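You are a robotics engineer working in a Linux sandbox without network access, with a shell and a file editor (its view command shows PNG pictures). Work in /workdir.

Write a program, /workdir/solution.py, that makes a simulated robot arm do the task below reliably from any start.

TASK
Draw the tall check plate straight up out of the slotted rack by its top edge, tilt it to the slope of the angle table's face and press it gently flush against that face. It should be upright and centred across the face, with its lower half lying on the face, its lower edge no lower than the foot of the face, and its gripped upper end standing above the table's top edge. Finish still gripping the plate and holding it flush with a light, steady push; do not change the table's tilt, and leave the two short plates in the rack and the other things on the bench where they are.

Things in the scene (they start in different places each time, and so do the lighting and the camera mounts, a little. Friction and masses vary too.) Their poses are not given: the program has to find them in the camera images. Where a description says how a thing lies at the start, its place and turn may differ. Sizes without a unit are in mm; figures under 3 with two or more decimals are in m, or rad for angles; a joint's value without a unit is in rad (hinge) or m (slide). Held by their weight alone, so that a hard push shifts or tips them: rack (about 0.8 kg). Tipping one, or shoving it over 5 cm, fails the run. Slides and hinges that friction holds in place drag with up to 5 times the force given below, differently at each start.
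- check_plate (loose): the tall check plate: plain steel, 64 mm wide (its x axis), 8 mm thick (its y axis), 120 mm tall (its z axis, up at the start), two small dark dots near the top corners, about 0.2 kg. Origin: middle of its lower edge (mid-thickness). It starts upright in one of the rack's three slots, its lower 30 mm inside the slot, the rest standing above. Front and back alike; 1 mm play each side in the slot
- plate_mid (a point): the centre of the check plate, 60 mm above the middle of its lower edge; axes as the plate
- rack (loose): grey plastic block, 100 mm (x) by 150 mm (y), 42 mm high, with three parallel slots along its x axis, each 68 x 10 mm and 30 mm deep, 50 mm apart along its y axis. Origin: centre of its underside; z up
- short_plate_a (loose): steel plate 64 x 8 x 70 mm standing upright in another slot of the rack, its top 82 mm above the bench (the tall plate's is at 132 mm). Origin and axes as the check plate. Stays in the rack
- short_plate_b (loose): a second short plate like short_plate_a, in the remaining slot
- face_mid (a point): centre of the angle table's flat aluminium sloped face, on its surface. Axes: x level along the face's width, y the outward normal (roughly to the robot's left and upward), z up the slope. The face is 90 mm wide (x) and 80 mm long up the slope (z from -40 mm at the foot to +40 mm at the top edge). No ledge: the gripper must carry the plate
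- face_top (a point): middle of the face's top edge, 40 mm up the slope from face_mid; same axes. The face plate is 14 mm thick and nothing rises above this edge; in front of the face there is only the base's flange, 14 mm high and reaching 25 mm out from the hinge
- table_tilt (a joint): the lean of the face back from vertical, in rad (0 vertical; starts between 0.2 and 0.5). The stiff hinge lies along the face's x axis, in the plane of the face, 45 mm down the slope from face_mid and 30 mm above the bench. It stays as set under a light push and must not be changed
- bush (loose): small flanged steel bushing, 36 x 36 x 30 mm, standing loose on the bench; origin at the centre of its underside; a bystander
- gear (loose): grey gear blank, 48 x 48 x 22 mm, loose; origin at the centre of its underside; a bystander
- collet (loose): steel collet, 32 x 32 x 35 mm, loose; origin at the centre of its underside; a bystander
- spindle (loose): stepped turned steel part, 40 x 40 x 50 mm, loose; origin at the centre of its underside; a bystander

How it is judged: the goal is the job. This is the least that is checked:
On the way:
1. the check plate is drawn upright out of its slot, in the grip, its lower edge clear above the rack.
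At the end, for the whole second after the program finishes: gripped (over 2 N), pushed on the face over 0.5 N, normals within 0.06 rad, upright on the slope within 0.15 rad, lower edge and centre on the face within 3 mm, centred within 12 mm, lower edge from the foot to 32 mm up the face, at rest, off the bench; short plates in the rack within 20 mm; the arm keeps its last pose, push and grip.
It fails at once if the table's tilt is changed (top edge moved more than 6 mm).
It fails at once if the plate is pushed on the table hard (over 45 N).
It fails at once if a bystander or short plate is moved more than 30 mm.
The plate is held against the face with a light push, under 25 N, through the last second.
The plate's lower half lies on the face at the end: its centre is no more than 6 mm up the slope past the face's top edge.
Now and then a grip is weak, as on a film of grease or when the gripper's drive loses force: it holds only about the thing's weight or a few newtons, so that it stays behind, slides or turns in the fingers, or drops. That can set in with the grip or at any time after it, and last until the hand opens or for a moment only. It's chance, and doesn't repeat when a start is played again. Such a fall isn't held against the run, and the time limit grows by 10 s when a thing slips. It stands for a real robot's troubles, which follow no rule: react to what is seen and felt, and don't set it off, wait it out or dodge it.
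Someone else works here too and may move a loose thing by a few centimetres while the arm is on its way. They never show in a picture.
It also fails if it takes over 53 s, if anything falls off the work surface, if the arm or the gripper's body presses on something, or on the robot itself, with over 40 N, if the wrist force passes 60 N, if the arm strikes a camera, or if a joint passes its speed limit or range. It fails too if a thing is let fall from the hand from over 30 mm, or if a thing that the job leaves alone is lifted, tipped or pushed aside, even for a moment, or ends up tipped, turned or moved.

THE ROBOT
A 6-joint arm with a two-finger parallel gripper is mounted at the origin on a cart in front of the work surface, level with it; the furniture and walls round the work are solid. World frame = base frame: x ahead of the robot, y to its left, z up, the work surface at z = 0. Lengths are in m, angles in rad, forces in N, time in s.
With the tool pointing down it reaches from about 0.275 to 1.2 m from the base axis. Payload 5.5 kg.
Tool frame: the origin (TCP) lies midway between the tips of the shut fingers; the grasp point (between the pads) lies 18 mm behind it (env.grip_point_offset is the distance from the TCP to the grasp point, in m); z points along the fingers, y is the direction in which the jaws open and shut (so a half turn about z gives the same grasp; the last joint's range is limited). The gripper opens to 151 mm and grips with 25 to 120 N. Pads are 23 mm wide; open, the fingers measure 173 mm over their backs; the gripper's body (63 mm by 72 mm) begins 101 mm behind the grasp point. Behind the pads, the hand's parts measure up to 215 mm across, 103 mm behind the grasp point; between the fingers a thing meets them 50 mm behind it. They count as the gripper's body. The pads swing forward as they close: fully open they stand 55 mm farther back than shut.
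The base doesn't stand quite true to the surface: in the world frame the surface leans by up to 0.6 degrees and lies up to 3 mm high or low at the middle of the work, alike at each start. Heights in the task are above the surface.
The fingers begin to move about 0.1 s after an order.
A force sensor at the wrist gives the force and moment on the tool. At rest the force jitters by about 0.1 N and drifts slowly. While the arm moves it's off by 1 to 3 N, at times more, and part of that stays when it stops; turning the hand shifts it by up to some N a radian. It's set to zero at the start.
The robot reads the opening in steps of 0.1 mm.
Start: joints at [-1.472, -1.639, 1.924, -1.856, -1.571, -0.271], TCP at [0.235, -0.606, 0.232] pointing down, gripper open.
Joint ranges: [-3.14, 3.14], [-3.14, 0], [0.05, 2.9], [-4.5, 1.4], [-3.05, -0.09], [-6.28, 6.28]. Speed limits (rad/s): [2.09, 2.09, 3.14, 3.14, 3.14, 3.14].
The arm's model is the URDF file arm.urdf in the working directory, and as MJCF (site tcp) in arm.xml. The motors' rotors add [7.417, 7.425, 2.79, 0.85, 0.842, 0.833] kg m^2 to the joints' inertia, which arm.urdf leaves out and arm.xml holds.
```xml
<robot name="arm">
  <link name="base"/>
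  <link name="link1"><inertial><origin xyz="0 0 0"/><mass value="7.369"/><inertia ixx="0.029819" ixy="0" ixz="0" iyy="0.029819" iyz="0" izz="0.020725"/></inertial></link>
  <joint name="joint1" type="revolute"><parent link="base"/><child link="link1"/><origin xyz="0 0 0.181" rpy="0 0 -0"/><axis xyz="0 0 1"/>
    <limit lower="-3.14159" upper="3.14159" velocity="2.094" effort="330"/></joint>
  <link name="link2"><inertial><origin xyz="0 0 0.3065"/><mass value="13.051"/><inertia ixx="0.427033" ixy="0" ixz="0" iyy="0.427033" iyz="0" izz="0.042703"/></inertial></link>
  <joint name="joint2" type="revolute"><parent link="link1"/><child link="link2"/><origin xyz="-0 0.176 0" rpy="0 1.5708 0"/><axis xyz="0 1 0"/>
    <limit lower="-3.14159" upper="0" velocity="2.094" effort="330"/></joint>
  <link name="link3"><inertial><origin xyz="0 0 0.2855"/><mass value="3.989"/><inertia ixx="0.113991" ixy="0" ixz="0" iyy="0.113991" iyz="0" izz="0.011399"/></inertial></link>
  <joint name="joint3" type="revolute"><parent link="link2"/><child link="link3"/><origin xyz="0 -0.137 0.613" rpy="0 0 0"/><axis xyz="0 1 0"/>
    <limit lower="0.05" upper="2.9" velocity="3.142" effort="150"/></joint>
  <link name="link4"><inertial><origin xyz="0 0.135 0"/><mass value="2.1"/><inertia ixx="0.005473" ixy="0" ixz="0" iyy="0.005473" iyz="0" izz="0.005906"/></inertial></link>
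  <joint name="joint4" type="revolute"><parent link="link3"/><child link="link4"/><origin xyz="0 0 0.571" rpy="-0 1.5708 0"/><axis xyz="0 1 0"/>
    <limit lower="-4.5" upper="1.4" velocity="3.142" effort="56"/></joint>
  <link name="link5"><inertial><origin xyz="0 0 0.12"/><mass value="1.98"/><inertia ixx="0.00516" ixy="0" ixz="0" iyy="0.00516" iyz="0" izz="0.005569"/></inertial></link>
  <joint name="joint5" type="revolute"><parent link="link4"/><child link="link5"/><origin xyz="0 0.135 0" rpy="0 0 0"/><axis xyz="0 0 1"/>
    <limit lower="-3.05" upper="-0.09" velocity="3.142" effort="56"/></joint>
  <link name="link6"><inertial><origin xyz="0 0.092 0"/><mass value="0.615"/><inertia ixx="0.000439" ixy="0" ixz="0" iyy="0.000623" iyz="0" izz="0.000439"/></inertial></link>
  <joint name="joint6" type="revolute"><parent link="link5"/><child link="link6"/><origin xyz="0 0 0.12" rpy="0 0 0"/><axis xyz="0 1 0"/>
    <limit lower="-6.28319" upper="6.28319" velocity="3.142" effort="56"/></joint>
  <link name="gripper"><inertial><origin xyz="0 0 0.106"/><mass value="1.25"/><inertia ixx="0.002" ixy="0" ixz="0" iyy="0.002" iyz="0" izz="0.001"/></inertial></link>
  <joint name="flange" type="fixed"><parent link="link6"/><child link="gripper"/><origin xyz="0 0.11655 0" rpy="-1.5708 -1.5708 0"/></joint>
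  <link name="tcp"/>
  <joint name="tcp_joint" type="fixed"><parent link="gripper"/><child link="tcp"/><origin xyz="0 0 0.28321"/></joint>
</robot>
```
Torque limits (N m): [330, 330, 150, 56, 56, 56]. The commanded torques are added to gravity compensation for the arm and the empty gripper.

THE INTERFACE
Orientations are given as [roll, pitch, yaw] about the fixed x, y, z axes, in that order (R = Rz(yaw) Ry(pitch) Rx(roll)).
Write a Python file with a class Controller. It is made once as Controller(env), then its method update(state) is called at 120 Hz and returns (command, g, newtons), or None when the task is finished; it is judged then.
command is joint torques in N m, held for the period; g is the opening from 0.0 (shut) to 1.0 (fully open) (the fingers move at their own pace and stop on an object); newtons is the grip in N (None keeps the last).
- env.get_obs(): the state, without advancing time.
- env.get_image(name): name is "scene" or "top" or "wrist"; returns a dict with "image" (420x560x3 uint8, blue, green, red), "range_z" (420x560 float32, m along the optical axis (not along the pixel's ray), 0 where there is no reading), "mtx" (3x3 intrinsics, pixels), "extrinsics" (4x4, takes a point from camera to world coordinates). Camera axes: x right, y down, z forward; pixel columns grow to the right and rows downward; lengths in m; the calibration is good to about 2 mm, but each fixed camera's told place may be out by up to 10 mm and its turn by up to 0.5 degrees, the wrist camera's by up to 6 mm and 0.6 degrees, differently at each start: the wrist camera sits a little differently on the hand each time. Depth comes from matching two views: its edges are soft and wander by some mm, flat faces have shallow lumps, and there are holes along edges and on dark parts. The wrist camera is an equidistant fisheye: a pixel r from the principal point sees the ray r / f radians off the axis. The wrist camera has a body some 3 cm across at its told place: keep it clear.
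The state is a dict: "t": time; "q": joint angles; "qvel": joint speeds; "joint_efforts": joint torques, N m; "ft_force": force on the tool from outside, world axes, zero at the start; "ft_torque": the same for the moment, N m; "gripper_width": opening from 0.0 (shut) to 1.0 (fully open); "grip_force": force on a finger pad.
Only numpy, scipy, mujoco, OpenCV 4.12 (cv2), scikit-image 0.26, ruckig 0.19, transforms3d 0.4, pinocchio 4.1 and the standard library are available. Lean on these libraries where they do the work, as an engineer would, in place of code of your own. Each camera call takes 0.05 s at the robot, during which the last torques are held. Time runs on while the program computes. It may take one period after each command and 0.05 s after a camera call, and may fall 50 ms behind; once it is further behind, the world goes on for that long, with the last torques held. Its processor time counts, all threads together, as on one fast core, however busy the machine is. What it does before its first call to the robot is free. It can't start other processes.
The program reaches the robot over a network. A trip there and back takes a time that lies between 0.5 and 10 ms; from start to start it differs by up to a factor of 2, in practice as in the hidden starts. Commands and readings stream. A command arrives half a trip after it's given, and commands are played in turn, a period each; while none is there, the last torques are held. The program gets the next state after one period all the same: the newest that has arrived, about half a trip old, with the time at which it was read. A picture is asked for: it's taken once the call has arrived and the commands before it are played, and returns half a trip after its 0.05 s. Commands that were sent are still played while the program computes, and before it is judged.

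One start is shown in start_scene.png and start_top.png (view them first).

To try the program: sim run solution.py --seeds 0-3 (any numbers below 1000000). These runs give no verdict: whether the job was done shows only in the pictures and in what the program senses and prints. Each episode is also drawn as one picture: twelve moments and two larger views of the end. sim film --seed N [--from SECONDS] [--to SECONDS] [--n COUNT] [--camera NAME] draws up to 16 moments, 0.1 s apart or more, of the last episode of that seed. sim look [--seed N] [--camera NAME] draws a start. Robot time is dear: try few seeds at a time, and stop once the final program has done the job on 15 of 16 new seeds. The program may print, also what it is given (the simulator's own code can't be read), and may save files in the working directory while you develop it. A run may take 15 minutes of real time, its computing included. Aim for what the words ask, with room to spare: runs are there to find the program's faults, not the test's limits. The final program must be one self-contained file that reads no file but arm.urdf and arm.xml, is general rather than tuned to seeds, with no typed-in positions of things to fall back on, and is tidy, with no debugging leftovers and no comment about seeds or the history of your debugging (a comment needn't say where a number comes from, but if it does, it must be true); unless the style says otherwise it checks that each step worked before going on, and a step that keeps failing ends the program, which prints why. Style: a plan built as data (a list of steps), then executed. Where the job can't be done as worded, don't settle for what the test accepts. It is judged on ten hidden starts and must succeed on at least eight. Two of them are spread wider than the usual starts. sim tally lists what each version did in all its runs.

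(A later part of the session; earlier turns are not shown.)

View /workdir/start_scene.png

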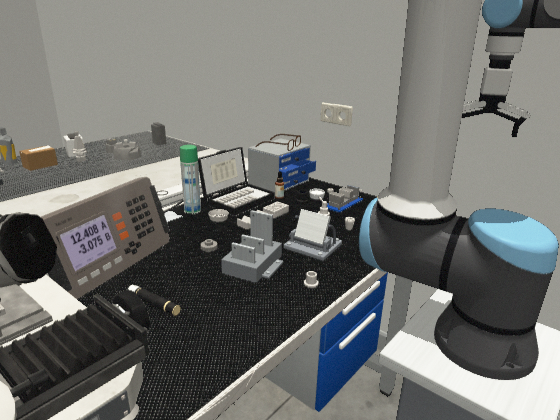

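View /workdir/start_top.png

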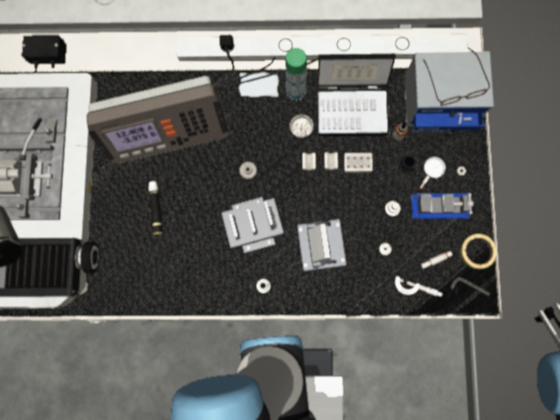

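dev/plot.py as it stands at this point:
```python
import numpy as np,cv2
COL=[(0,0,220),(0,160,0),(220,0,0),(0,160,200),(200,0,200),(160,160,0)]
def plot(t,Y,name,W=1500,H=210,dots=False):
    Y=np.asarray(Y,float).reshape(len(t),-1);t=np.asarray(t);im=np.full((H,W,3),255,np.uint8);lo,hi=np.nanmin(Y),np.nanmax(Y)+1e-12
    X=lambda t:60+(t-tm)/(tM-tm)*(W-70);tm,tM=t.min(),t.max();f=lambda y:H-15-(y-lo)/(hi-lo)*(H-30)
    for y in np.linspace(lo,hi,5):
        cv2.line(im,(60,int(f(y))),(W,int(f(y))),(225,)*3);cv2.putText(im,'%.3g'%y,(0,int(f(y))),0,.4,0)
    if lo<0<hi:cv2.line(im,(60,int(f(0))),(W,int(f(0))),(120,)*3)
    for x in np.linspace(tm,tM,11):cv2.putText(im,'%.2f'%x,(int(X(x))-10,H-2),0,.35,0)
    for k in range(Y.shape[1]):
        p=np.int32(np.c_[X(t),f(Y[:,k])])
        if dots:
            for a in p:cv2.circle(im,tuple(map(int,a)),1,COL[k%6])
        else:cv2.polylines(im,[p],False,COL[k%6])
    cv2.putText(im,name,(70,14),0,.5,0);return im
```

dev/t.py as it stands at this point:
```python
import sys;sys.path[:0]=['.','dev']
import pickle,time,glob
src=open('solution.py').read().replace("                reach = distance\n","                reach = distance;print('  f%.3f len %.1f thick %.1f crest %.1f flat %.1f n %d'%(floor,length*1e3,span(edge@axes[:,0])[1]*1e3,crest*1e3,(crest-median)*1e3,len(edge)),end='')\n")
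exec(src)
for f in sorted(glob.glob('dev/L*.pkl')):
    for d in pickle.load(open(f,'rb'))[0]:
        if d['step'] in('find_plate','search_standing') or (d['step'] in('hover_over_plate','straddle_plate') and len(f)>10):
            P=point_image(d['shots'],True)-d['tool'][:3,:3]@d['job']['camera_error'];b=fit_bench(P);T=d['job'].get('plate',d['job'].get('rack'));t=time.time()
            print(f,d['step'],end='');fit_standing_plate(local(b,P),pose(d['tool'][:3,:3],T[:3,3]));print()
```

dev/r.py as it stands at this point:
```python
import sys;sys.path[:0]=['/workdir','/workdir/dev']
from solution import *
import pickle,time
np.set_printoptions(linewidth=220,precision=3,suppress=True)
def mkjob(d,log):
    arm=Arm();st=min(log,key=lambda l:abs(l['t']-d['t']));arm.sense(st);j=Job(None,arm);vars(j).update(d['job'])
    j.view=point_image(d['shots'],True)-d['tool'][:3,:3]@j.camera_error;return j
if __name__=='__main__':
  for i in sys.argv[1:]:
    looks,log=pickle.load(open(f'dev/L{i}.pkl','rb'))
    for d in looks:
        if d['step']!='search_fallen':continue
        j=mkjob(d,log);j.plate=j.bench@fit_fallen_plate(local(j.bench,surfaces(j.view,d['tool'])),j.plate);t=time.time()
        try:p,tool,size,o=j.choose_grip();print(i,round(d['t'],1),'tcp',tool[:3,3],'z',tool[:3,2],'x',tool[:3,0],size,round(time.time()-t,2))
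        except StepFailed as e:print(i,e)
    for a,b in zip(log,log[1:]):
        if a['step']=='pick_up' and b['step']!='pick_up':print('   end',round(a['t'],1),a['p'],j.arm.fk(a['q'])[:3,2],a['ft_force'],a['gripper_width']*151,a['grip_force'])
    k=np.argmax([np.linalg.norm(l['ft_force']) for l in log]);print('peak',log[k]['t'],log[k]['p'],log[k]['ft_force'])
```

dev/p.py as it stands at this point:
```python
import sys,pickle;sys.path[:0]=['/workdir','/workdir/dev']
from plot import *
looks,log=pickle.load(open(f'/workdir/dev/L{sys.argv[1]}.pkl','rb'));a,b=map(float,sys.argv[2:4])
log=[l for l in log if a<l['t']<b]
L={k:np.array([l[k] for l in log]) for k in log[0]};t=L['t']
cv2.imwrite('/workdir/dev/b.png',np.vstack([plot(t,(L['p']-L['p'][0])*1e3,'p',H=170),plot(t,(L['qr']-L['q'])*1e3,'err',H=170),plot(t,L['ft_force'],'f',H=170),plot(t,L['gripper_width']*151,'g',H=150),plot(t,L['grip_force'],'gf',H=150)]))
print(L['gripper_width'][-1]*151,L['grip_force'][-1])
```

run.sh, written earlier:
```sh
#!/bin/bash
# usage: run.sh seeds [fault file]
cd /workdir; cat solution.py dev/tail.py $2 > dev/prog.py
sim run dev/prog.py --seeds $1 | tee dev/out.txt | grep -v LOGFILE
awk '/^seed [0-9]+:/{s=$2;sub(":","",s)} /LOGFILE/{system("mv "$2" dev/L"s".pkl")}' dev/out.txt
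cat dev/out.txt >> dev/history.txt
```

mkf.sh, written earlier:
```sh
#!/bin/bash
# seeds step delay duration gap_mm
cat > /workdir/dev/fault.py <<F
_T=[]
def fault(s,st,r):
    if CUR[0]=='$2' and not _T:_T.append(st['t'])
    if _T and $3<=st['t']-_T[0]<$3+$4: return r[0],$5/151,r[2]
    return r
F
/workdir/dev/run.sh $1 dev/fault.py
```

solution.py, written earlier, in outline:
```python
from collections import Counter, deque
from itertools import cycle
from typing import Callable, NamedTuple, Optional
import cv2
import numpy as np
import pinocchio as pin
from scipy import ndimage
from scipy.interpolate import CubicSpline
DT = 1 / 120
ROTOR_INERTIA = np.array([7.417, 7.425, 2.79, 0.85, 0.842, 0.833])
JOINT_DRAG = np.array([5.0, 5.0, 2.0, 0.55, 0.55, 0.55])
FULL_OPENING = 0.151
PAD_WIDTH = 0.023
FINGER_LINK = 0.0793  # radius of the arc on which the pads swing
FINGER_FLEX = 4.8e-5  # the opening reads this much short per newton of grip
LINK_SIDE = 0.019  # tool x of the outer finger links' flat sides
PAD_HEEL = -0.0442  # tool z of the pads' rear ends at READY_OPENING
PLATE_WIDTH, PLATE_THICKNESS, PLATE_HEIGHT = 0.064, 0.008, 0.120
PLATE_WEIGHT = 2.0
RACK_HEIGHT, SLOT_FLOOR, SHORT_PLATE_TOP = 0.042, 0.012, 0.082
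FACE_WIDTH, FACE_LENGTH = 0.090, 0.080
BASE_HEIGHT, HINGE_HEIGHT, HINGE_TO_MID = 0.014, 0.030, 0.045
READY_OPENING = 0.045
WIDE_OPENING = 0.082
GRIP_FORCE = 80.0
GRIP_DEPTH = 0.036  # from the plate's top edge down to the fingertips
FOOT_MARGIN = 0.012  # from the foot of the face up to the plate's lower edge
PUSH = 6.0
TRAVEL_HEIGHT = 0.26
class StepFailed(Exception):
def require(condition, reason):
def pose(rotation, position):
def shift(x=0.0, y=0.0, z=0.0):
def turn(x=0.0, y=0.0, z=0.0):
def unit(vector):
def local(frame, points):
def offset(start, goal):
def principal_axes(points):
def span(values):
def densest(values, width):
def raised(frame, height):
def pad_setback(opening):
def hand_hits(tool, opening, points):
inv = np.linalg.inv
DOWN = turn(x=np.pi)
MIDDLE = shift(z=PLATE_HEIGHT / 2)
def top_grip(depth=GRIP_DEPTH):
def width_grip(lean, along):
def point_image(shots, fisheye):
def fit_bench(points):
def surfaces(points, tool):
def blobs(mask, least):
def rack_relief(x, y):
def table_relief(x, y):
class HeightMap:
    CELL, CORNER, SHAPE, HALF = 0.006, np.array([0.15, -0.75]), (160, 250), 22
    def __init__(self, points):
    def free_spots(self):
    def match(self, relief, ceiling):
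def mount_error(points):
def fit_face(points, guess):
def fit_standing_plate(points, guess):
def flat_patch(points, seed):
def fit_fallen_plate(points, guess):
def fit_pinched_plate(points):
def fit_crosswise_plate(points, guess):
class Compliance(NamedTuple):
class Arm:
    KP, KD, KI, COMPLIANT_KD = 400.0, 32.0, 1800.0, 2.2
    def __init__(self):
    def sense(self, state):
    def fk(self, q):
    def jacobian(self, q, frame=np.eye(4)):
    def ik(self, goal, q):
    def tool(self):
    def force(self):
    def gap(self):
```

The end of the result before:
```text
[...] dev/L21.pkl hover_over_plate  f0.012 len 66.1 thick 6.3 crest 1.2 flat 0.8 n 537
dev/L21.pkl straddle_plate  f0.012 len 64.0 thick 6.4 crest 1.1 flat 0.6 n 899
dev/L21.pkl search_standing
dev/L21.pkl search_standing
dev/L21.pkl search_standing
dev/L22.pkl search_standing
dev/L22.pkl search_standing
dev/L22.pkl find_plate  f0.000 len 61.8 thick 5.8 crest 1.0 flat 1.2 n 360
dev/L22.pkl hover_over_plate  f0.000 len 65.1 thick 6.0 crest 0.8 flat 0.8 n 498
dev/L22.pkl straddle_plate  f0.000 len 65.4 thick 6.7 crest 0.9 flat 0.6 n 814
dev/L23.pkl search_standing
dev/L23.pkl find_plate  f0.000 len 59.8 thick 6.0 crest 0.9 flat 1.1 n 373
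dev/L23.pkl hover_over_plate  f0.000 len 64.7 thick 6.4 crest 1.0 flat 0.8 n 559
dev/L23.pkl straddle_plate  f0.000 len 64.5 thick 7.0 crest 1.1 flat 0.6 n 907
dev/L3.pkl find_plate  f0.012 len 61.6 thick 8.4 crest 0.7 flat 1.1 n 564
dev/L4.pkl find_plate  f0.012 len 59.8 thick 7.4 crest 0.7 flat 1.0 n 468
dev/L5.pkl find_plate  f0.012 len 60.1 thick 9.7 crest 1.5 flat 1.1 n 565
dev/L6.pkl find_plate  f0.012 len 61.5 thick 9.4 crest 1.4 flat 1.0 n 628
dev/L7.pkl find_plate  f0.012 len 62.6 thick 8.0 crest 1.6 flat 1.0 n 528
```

```bash
cd /workdir; cat > dev/f2.py <<'E'
_S={}
def fault(s,st,r):
    j=s.job
    if CUR[0]=='find_plate' and 'a' not in _S:
        _S['a']=j.face.copy();j.face=j.face@turn(x=-.04,z=.04)
        o=j.close_in
        def ci(height):
            if 'b' not in _S:_S['b']=1;j.plate=shift(.02,.025)@j.plate
            return o(height)
        j.close_in=ci
    if CUR[0]=='confirm_seat':j.face=_S['a']
    return r
E
dev/run.sh 20 dev/f2.py; dev/mkf.sh 17 carry_plate 0.8 0.4 10; dev/mkf.sh 21 carry_plate 0.0 0.4 10;  dev/mkf.sh 24-25 carry_plate 0.55 0.4 10
cat > dev/t.py <<'E'
import sys;sys.path[:0]=['.','dev']
from solution import *
from plot import *
import pickle
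rows=[]
for i in (20,23):
    d=[l for l in pickle.load(open(f'dev/L{i}.pkl','rb'))[0] if l['step']=='confirm_seat'][-1];j=d['job']
    Q=local(j['face'],point_image(d['shots'],True)-d['tool'][:3,:3]@j['camera_error']);Q=Q[(abs(Q[...,0])<.06)&(Q[...,1]>-.016)&(Q[...,1]<.008)&(Q[...,2]>-.05)&(Q[...,2]<.1)]*1e3
    rows.append(np.hstack([cv2.resize(d['shots'][0]['image'][120:270,230:380],(600,600),interpolation=2),plot(Q[:,0],Q[:,2],'x z in face frame',600,600,True)]))
cv2.imwrite('dev/a.png',np.vstack(rows))
E
python dev/t.py
```

View /workdir/dev/a.png

```text
seed 20: ran (24.57 s, 0.37 s of it while the program computed)
  peaks (forces smoothed over 0.04 s; joint_speed as a share of its limit): {'wrist_N': 5.45, 'joint_speed': 0.7}
  printed:
    0.0 survey; 0.3 measure_face; 2.9 find_plate; 5.1 hover_over_plate; hover_over_plate failed at 6.8 s: the plate has moved.
    6.8 find_plate; 8.3 hover_over_plate; 9.8 straddle_plate; 11.7 grip_plate; 12.8 start_draw; 13.6 draw_plate; 15.4 carry_plate; 17.8 touch_face; 19.9 press_flush; 22.4 confirm_seat; Done: the plate is held flush on the face.
    END plate-seat mm/mrad [  0.2  -3.2  -0.2 -29.4  -1.6   3.6] cam [ 1.8 -0.7 -1.8] tilt 0.40
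    
seed 20 drawn, picture: /workdir/pics/film_32_20.png
1 run
seed 17: ran (42.14 s, 0.65 s of it while the program computed)
  peaks (forces smoothed over 0.04 s; joint_speed as a share of its limit): {'wrist_N': 28.22, 'joint_speed': 0.7}
  printed:
    0.0 survey; 0.3 measure_face; 3.1 find_plate; 4.5 hover_over_plate; 6.1 straddle_plate; 8.0 grip_plate; 9.1 start_draw; 9.9 draw_plate; 11.8 carry_plate; carry_plate failed at 13.4 s: the plate has left the hand.
    13.4 set_down; set_down failed at 13.4 s: the plate has left the hand.
    13.4 search_standing; search_standing failed at 14.9 s: the plate is not standing.
    14.9 search_fallen; 15.4 pick_up; pick_up failed at 20.6 s: the fingers did not close on the plate.
    20.6 leave_plate; 22.5 search_standing; search_standing failed at 25.3 s: the plate is not standing.
    25.3 search_fallen; 25.8 pick_up; pick_up failed at 30.6 s: the fingers did not close on the plate.
    30.6 leave_plate; 32.4 search_standing; search_standing failed at 35.1 s: the plate is not standing.
    35.1 search_fallen; 35.6 pick_up; Giving up: pick_up failed 3 times; the fingers did not close on the plate.
    END plate-seat mm/mrad [  24.    50.6 -104.9 -113.6  809.4 -535.7] cam [ 5.5 -1.1 -3.9] tilt 0.34
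    
seed 17 drawn, picture: /workdir/pics/film_33_17.png
1 run
seed 21: ran (52.48 s, 0.57 s of it while the program computed)
  peaks (forces smoothed over 0.04 s; joint_speed as a share of its limit): {'wrist_N': 6.01, 'joint_speed': 0.7}
  printed:
    0.0 survey; 0.3 measure_face; 3.1 find_plate; 5.0 hover_over_plate; 6.5 straddle_plate; 8.4 grip_plate; 9.5 start_draw; 10.3 draw_plate; 12.2 carry_plate; carry_plate failed at 14.4 s: the plate has left the hand.
    14.4 set_down; set_down failed at 14.4 s: the plate has left the hand.
    14.4 search_standing; search_standing failed at 17.4 s: the plate is not standing.
    17.4 search_fallen; 17.9 pick_up; 24.4 set_down; 32.8 find_plate; 34.8 hover_over_plate; 36.4 straddle_plate; 38.3 grip_plate; 39.4 start_draw; 40.2 draw_plate; 42.2 carry_plate; 45.7 touch_face; 47.8 press_flush; 50.1 confirm_seat; Done: the plate is held flush on the face.
    END plate-seat mm/mrad [  0.7  -1.4  -0.3 -12.7  -5.   -1.2] cam [ 3.2  0.2 -1.1] tilt 0.40
    
seed 21 drawn, picture: /workdir/pics/film_34_21.png
1 run
seed 24: ran (24.46 s, 0.86 s of it while the program computed)
  peaks (forces smoothed over 0.04 s; joint_speed as a share of its limit): {'wrist_N': 3.27, 'joint_speed': 0.7}
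  printed:
    0.0 survey; 0.3 measure_face; 3.3 find_plate; 4.7 hover_over_plate; 6.3 straddle_plate; 8.1 grip_plate; 9.2 start_draw; 10.0 draw_plate; 11.9 carry_plate; carry_plate failed at 13.2 s: the plate has left the hand.
    13.2 set_down; set_down failed at 13.2 s: the plate has left the hand.
    13.2 search_standing; search_standing failed at 14.6 s: the plate is not standing.
    14.6 search_fallen; 15.1 pick_up; pick_up failed at 15.1 s: there is no room to grip the fallen plate.
    15.1 leave_plate; 16.4 search_standing; search_standing failed at 18.2 s: the plate is not standing.
    18.2 search_fallen; 18.7 pick_up; pick_up failed at 18.7 s: there is no room to grip the fallen plate.
    18.7 leave_plate; 19.9 search_standing; search_standing failed at 22.2 s: the plate is not standing.
    22.2 search_fallen; 22.7 pick_up; Giving up: pick_up failed 3 times; there is no room to grip the fallen plate.
    END plate-seat mm/mrad [  36.6  -83.6   82.  -339.1  -24.5  -96.2] cam [ 5.8 -5.1  2.5] tilt 0.34
    
seed 25: ran (53.68 s, 0.68 s of it while the program computed)
  peaks (forces smoothed over 0.04 s; joint_speed as a share of its limit): {'wrist_N': 11.91, 'joint_speed': 0.7}
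  printed:
    0.0 survey; 0.3 measure_face; 3.2 find_plate; 5.0 hover_over_plate; 6.8 straddle_plate; 8.6 grip_plate; 9.7 start_draw; 10.5 draw_plate; 12.4 carry_plate; carry_plate failed at 14.0 s: the plate has left the hand.
    14.0 set_down; set_down failed at 14.0 s: the plate has left the hand.
    14.0 search_standing; search_standing failed at 15.6 s: the plate is not standing.
    15.6 search_fallen; 16.1 pick_up; pick_up failed at 21.4 s: the grip is weak.
    21.4 leave_plate; 23.2 search_standing; search_standing failed at 25.9 s: the plate is not standing.
    25.9 search_fallen; 26.4 pick_up; 32.5 set_down; 42.1 find_plate; 45.6 hover_over_plate; 47.2 straddle_plate; 49.1 grip_plate; 50.2 start_draw; 51.0 draw_plate; 
seed 24 drawn, picture: /workdir/pics/film_36_24.png
seed 25 drawn, picture: /workdir/pics/film_36_25.png
2 run
```

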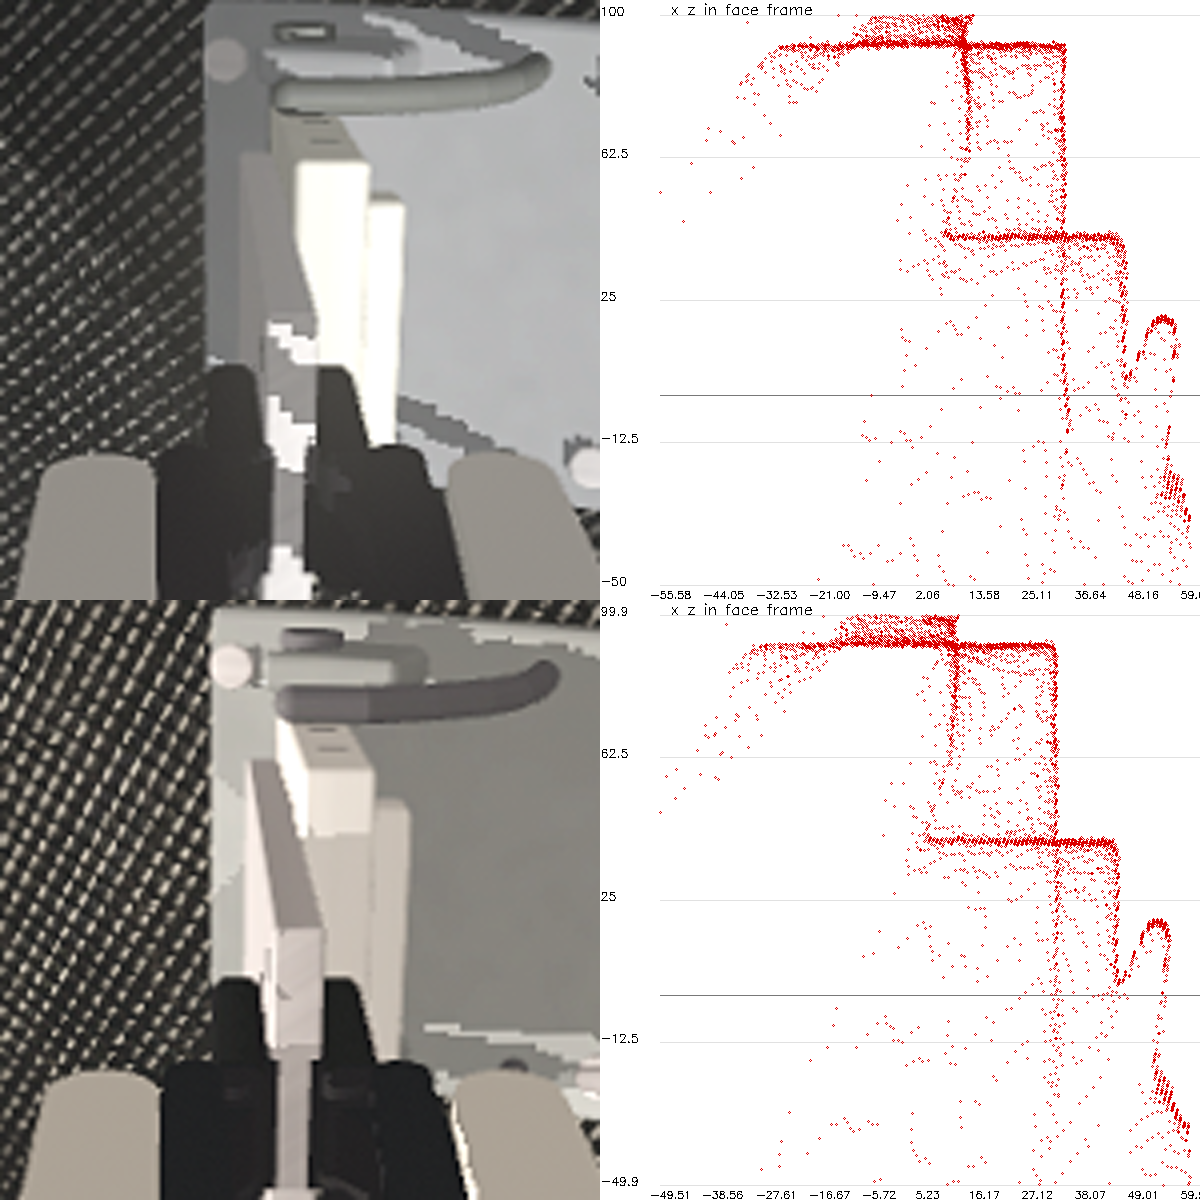

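```bash
cd /workdir; python dev/r.py 17 24 25; python dev/w.py search_fallen 17 24 25; python dev/p.py 17 18.3 20.8; mv dev/b.png dev/c.png; python dev/p.py 25 19 23
```

View /workdir/dev/a.png

View /workdir/dev/c.png

View /workdir/dev/b.png

```text
17 15.4 tcp [ 0.594 -0.078  0.003] z [-0.5    0.35  -0.792] x [ 0.649 -0.454 -0.61 ] 0.064 0.05
17 25.8 tcp [ 0.591 -0.079  0.003] z [-0.48   0.381 -0.791] x [ 0.624 -0.485 -0.612] 0.064 0.04
17 35.6 tcp [ 0.589 -0.08   0.005] z [-0.616  0.488 -0.618] x [ 0.485 -0.383 -0.786] 0.064 0.06
   end 20.6 [ 0.596 -0.079  0.006] [-0.5    0.349 -0.793] [ 0.035 -0.658  2.84 ] 55.41539787798409 84.96369392445445
   end 30.6 [ 0.593 -0.081  0.013] [-0.481  0.381 -0.79 ] [ 0.515 -0.501  7.256] 19.053236074270558 3.0722883209273277
peak 40.375 [ 0.594 -0.08   0.012] [  9.533 -10.541  63.698]
24 there is no room to grip the fallen plate
24 there is no room to grip the fallen plate
24 there is no room to grip the fallen plate
peak 13.45 [ 0.598 -0.025  0.185] [ 2.345 -5.156  0.052]
25 16.1 tcp [ 0.398 -0.018  0.004] z [-0.406 -0.436 -0.804] x [ 0.529  0.605 -0.595] 0.064 0.06
25 26.4 tcp [ 0.396 -0.016  0.003] z [-0.416 -0.426 -0.803] x [ 0.541  0.595 -0.596] 0.064 0.06
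   end 21.4 [ 0.397 -0.019  0.003] [-0.405 -0.435 -0.804] [ 0.612 -0.04   0.037] 61.721750663129974 37.387423177133314
   end 32.5 [ 0.397 -0.017  0.034] [-0.416 -0.426 -0.803] [ 0.133  0.047 -1.211] 58.90401856763927 85.80153494607657
peak 21.5333 [ 0.398 -0.019  0.003] [ 0.452  8.716 42.866]
17 search_fallen 15.4 mid [ 0.564 -0.057  0.005] n [-0. -0.  1.] z [ 0.819 -0.573 -0.006]
17 search_fallen 25.8 mid [ 0.562 -0.056  0.005] n [-0.001 -0.006  1.   ] z [-0.787  0.617  0.009]
17 search_fallen 35.6 mid [ 0.562 -0.058  0.004] n [-0.003  0.001  1.   ] z [ 0.784 -0.621 -0.004]
24 search_fallen 15.1 mid [ 0.71  -0.006  0.016] n [0.125 0.344 0.931] z [ 0.927 -0.376  0.009]
24 search_fallen 18.7 mid [ 0.71  -0.007  0.016] n [0.12  0.342 0.932] z [-0.929  0.371 -0.009]
24 search_fallen 22.7 mid [ 0.71  -0.006  0.016] n [0.12  0.338 0.933] z [ 0.938 -0.348 -0.003]
25 search_fallen 16.1 mid [ 0.407 -0.008  0.004] n [ 0.002 -0.004  1.   ] z [0.667 0.745 0.013]
25 search_fallen 26.4 mid [ 0.406 -0.006  0.005] n [ 0.004 -0.005  1.   ] z [-0.682 -0.731 -0.012]
55.81793103448276 78.03096254876664
81.98258620689657 0.0
```

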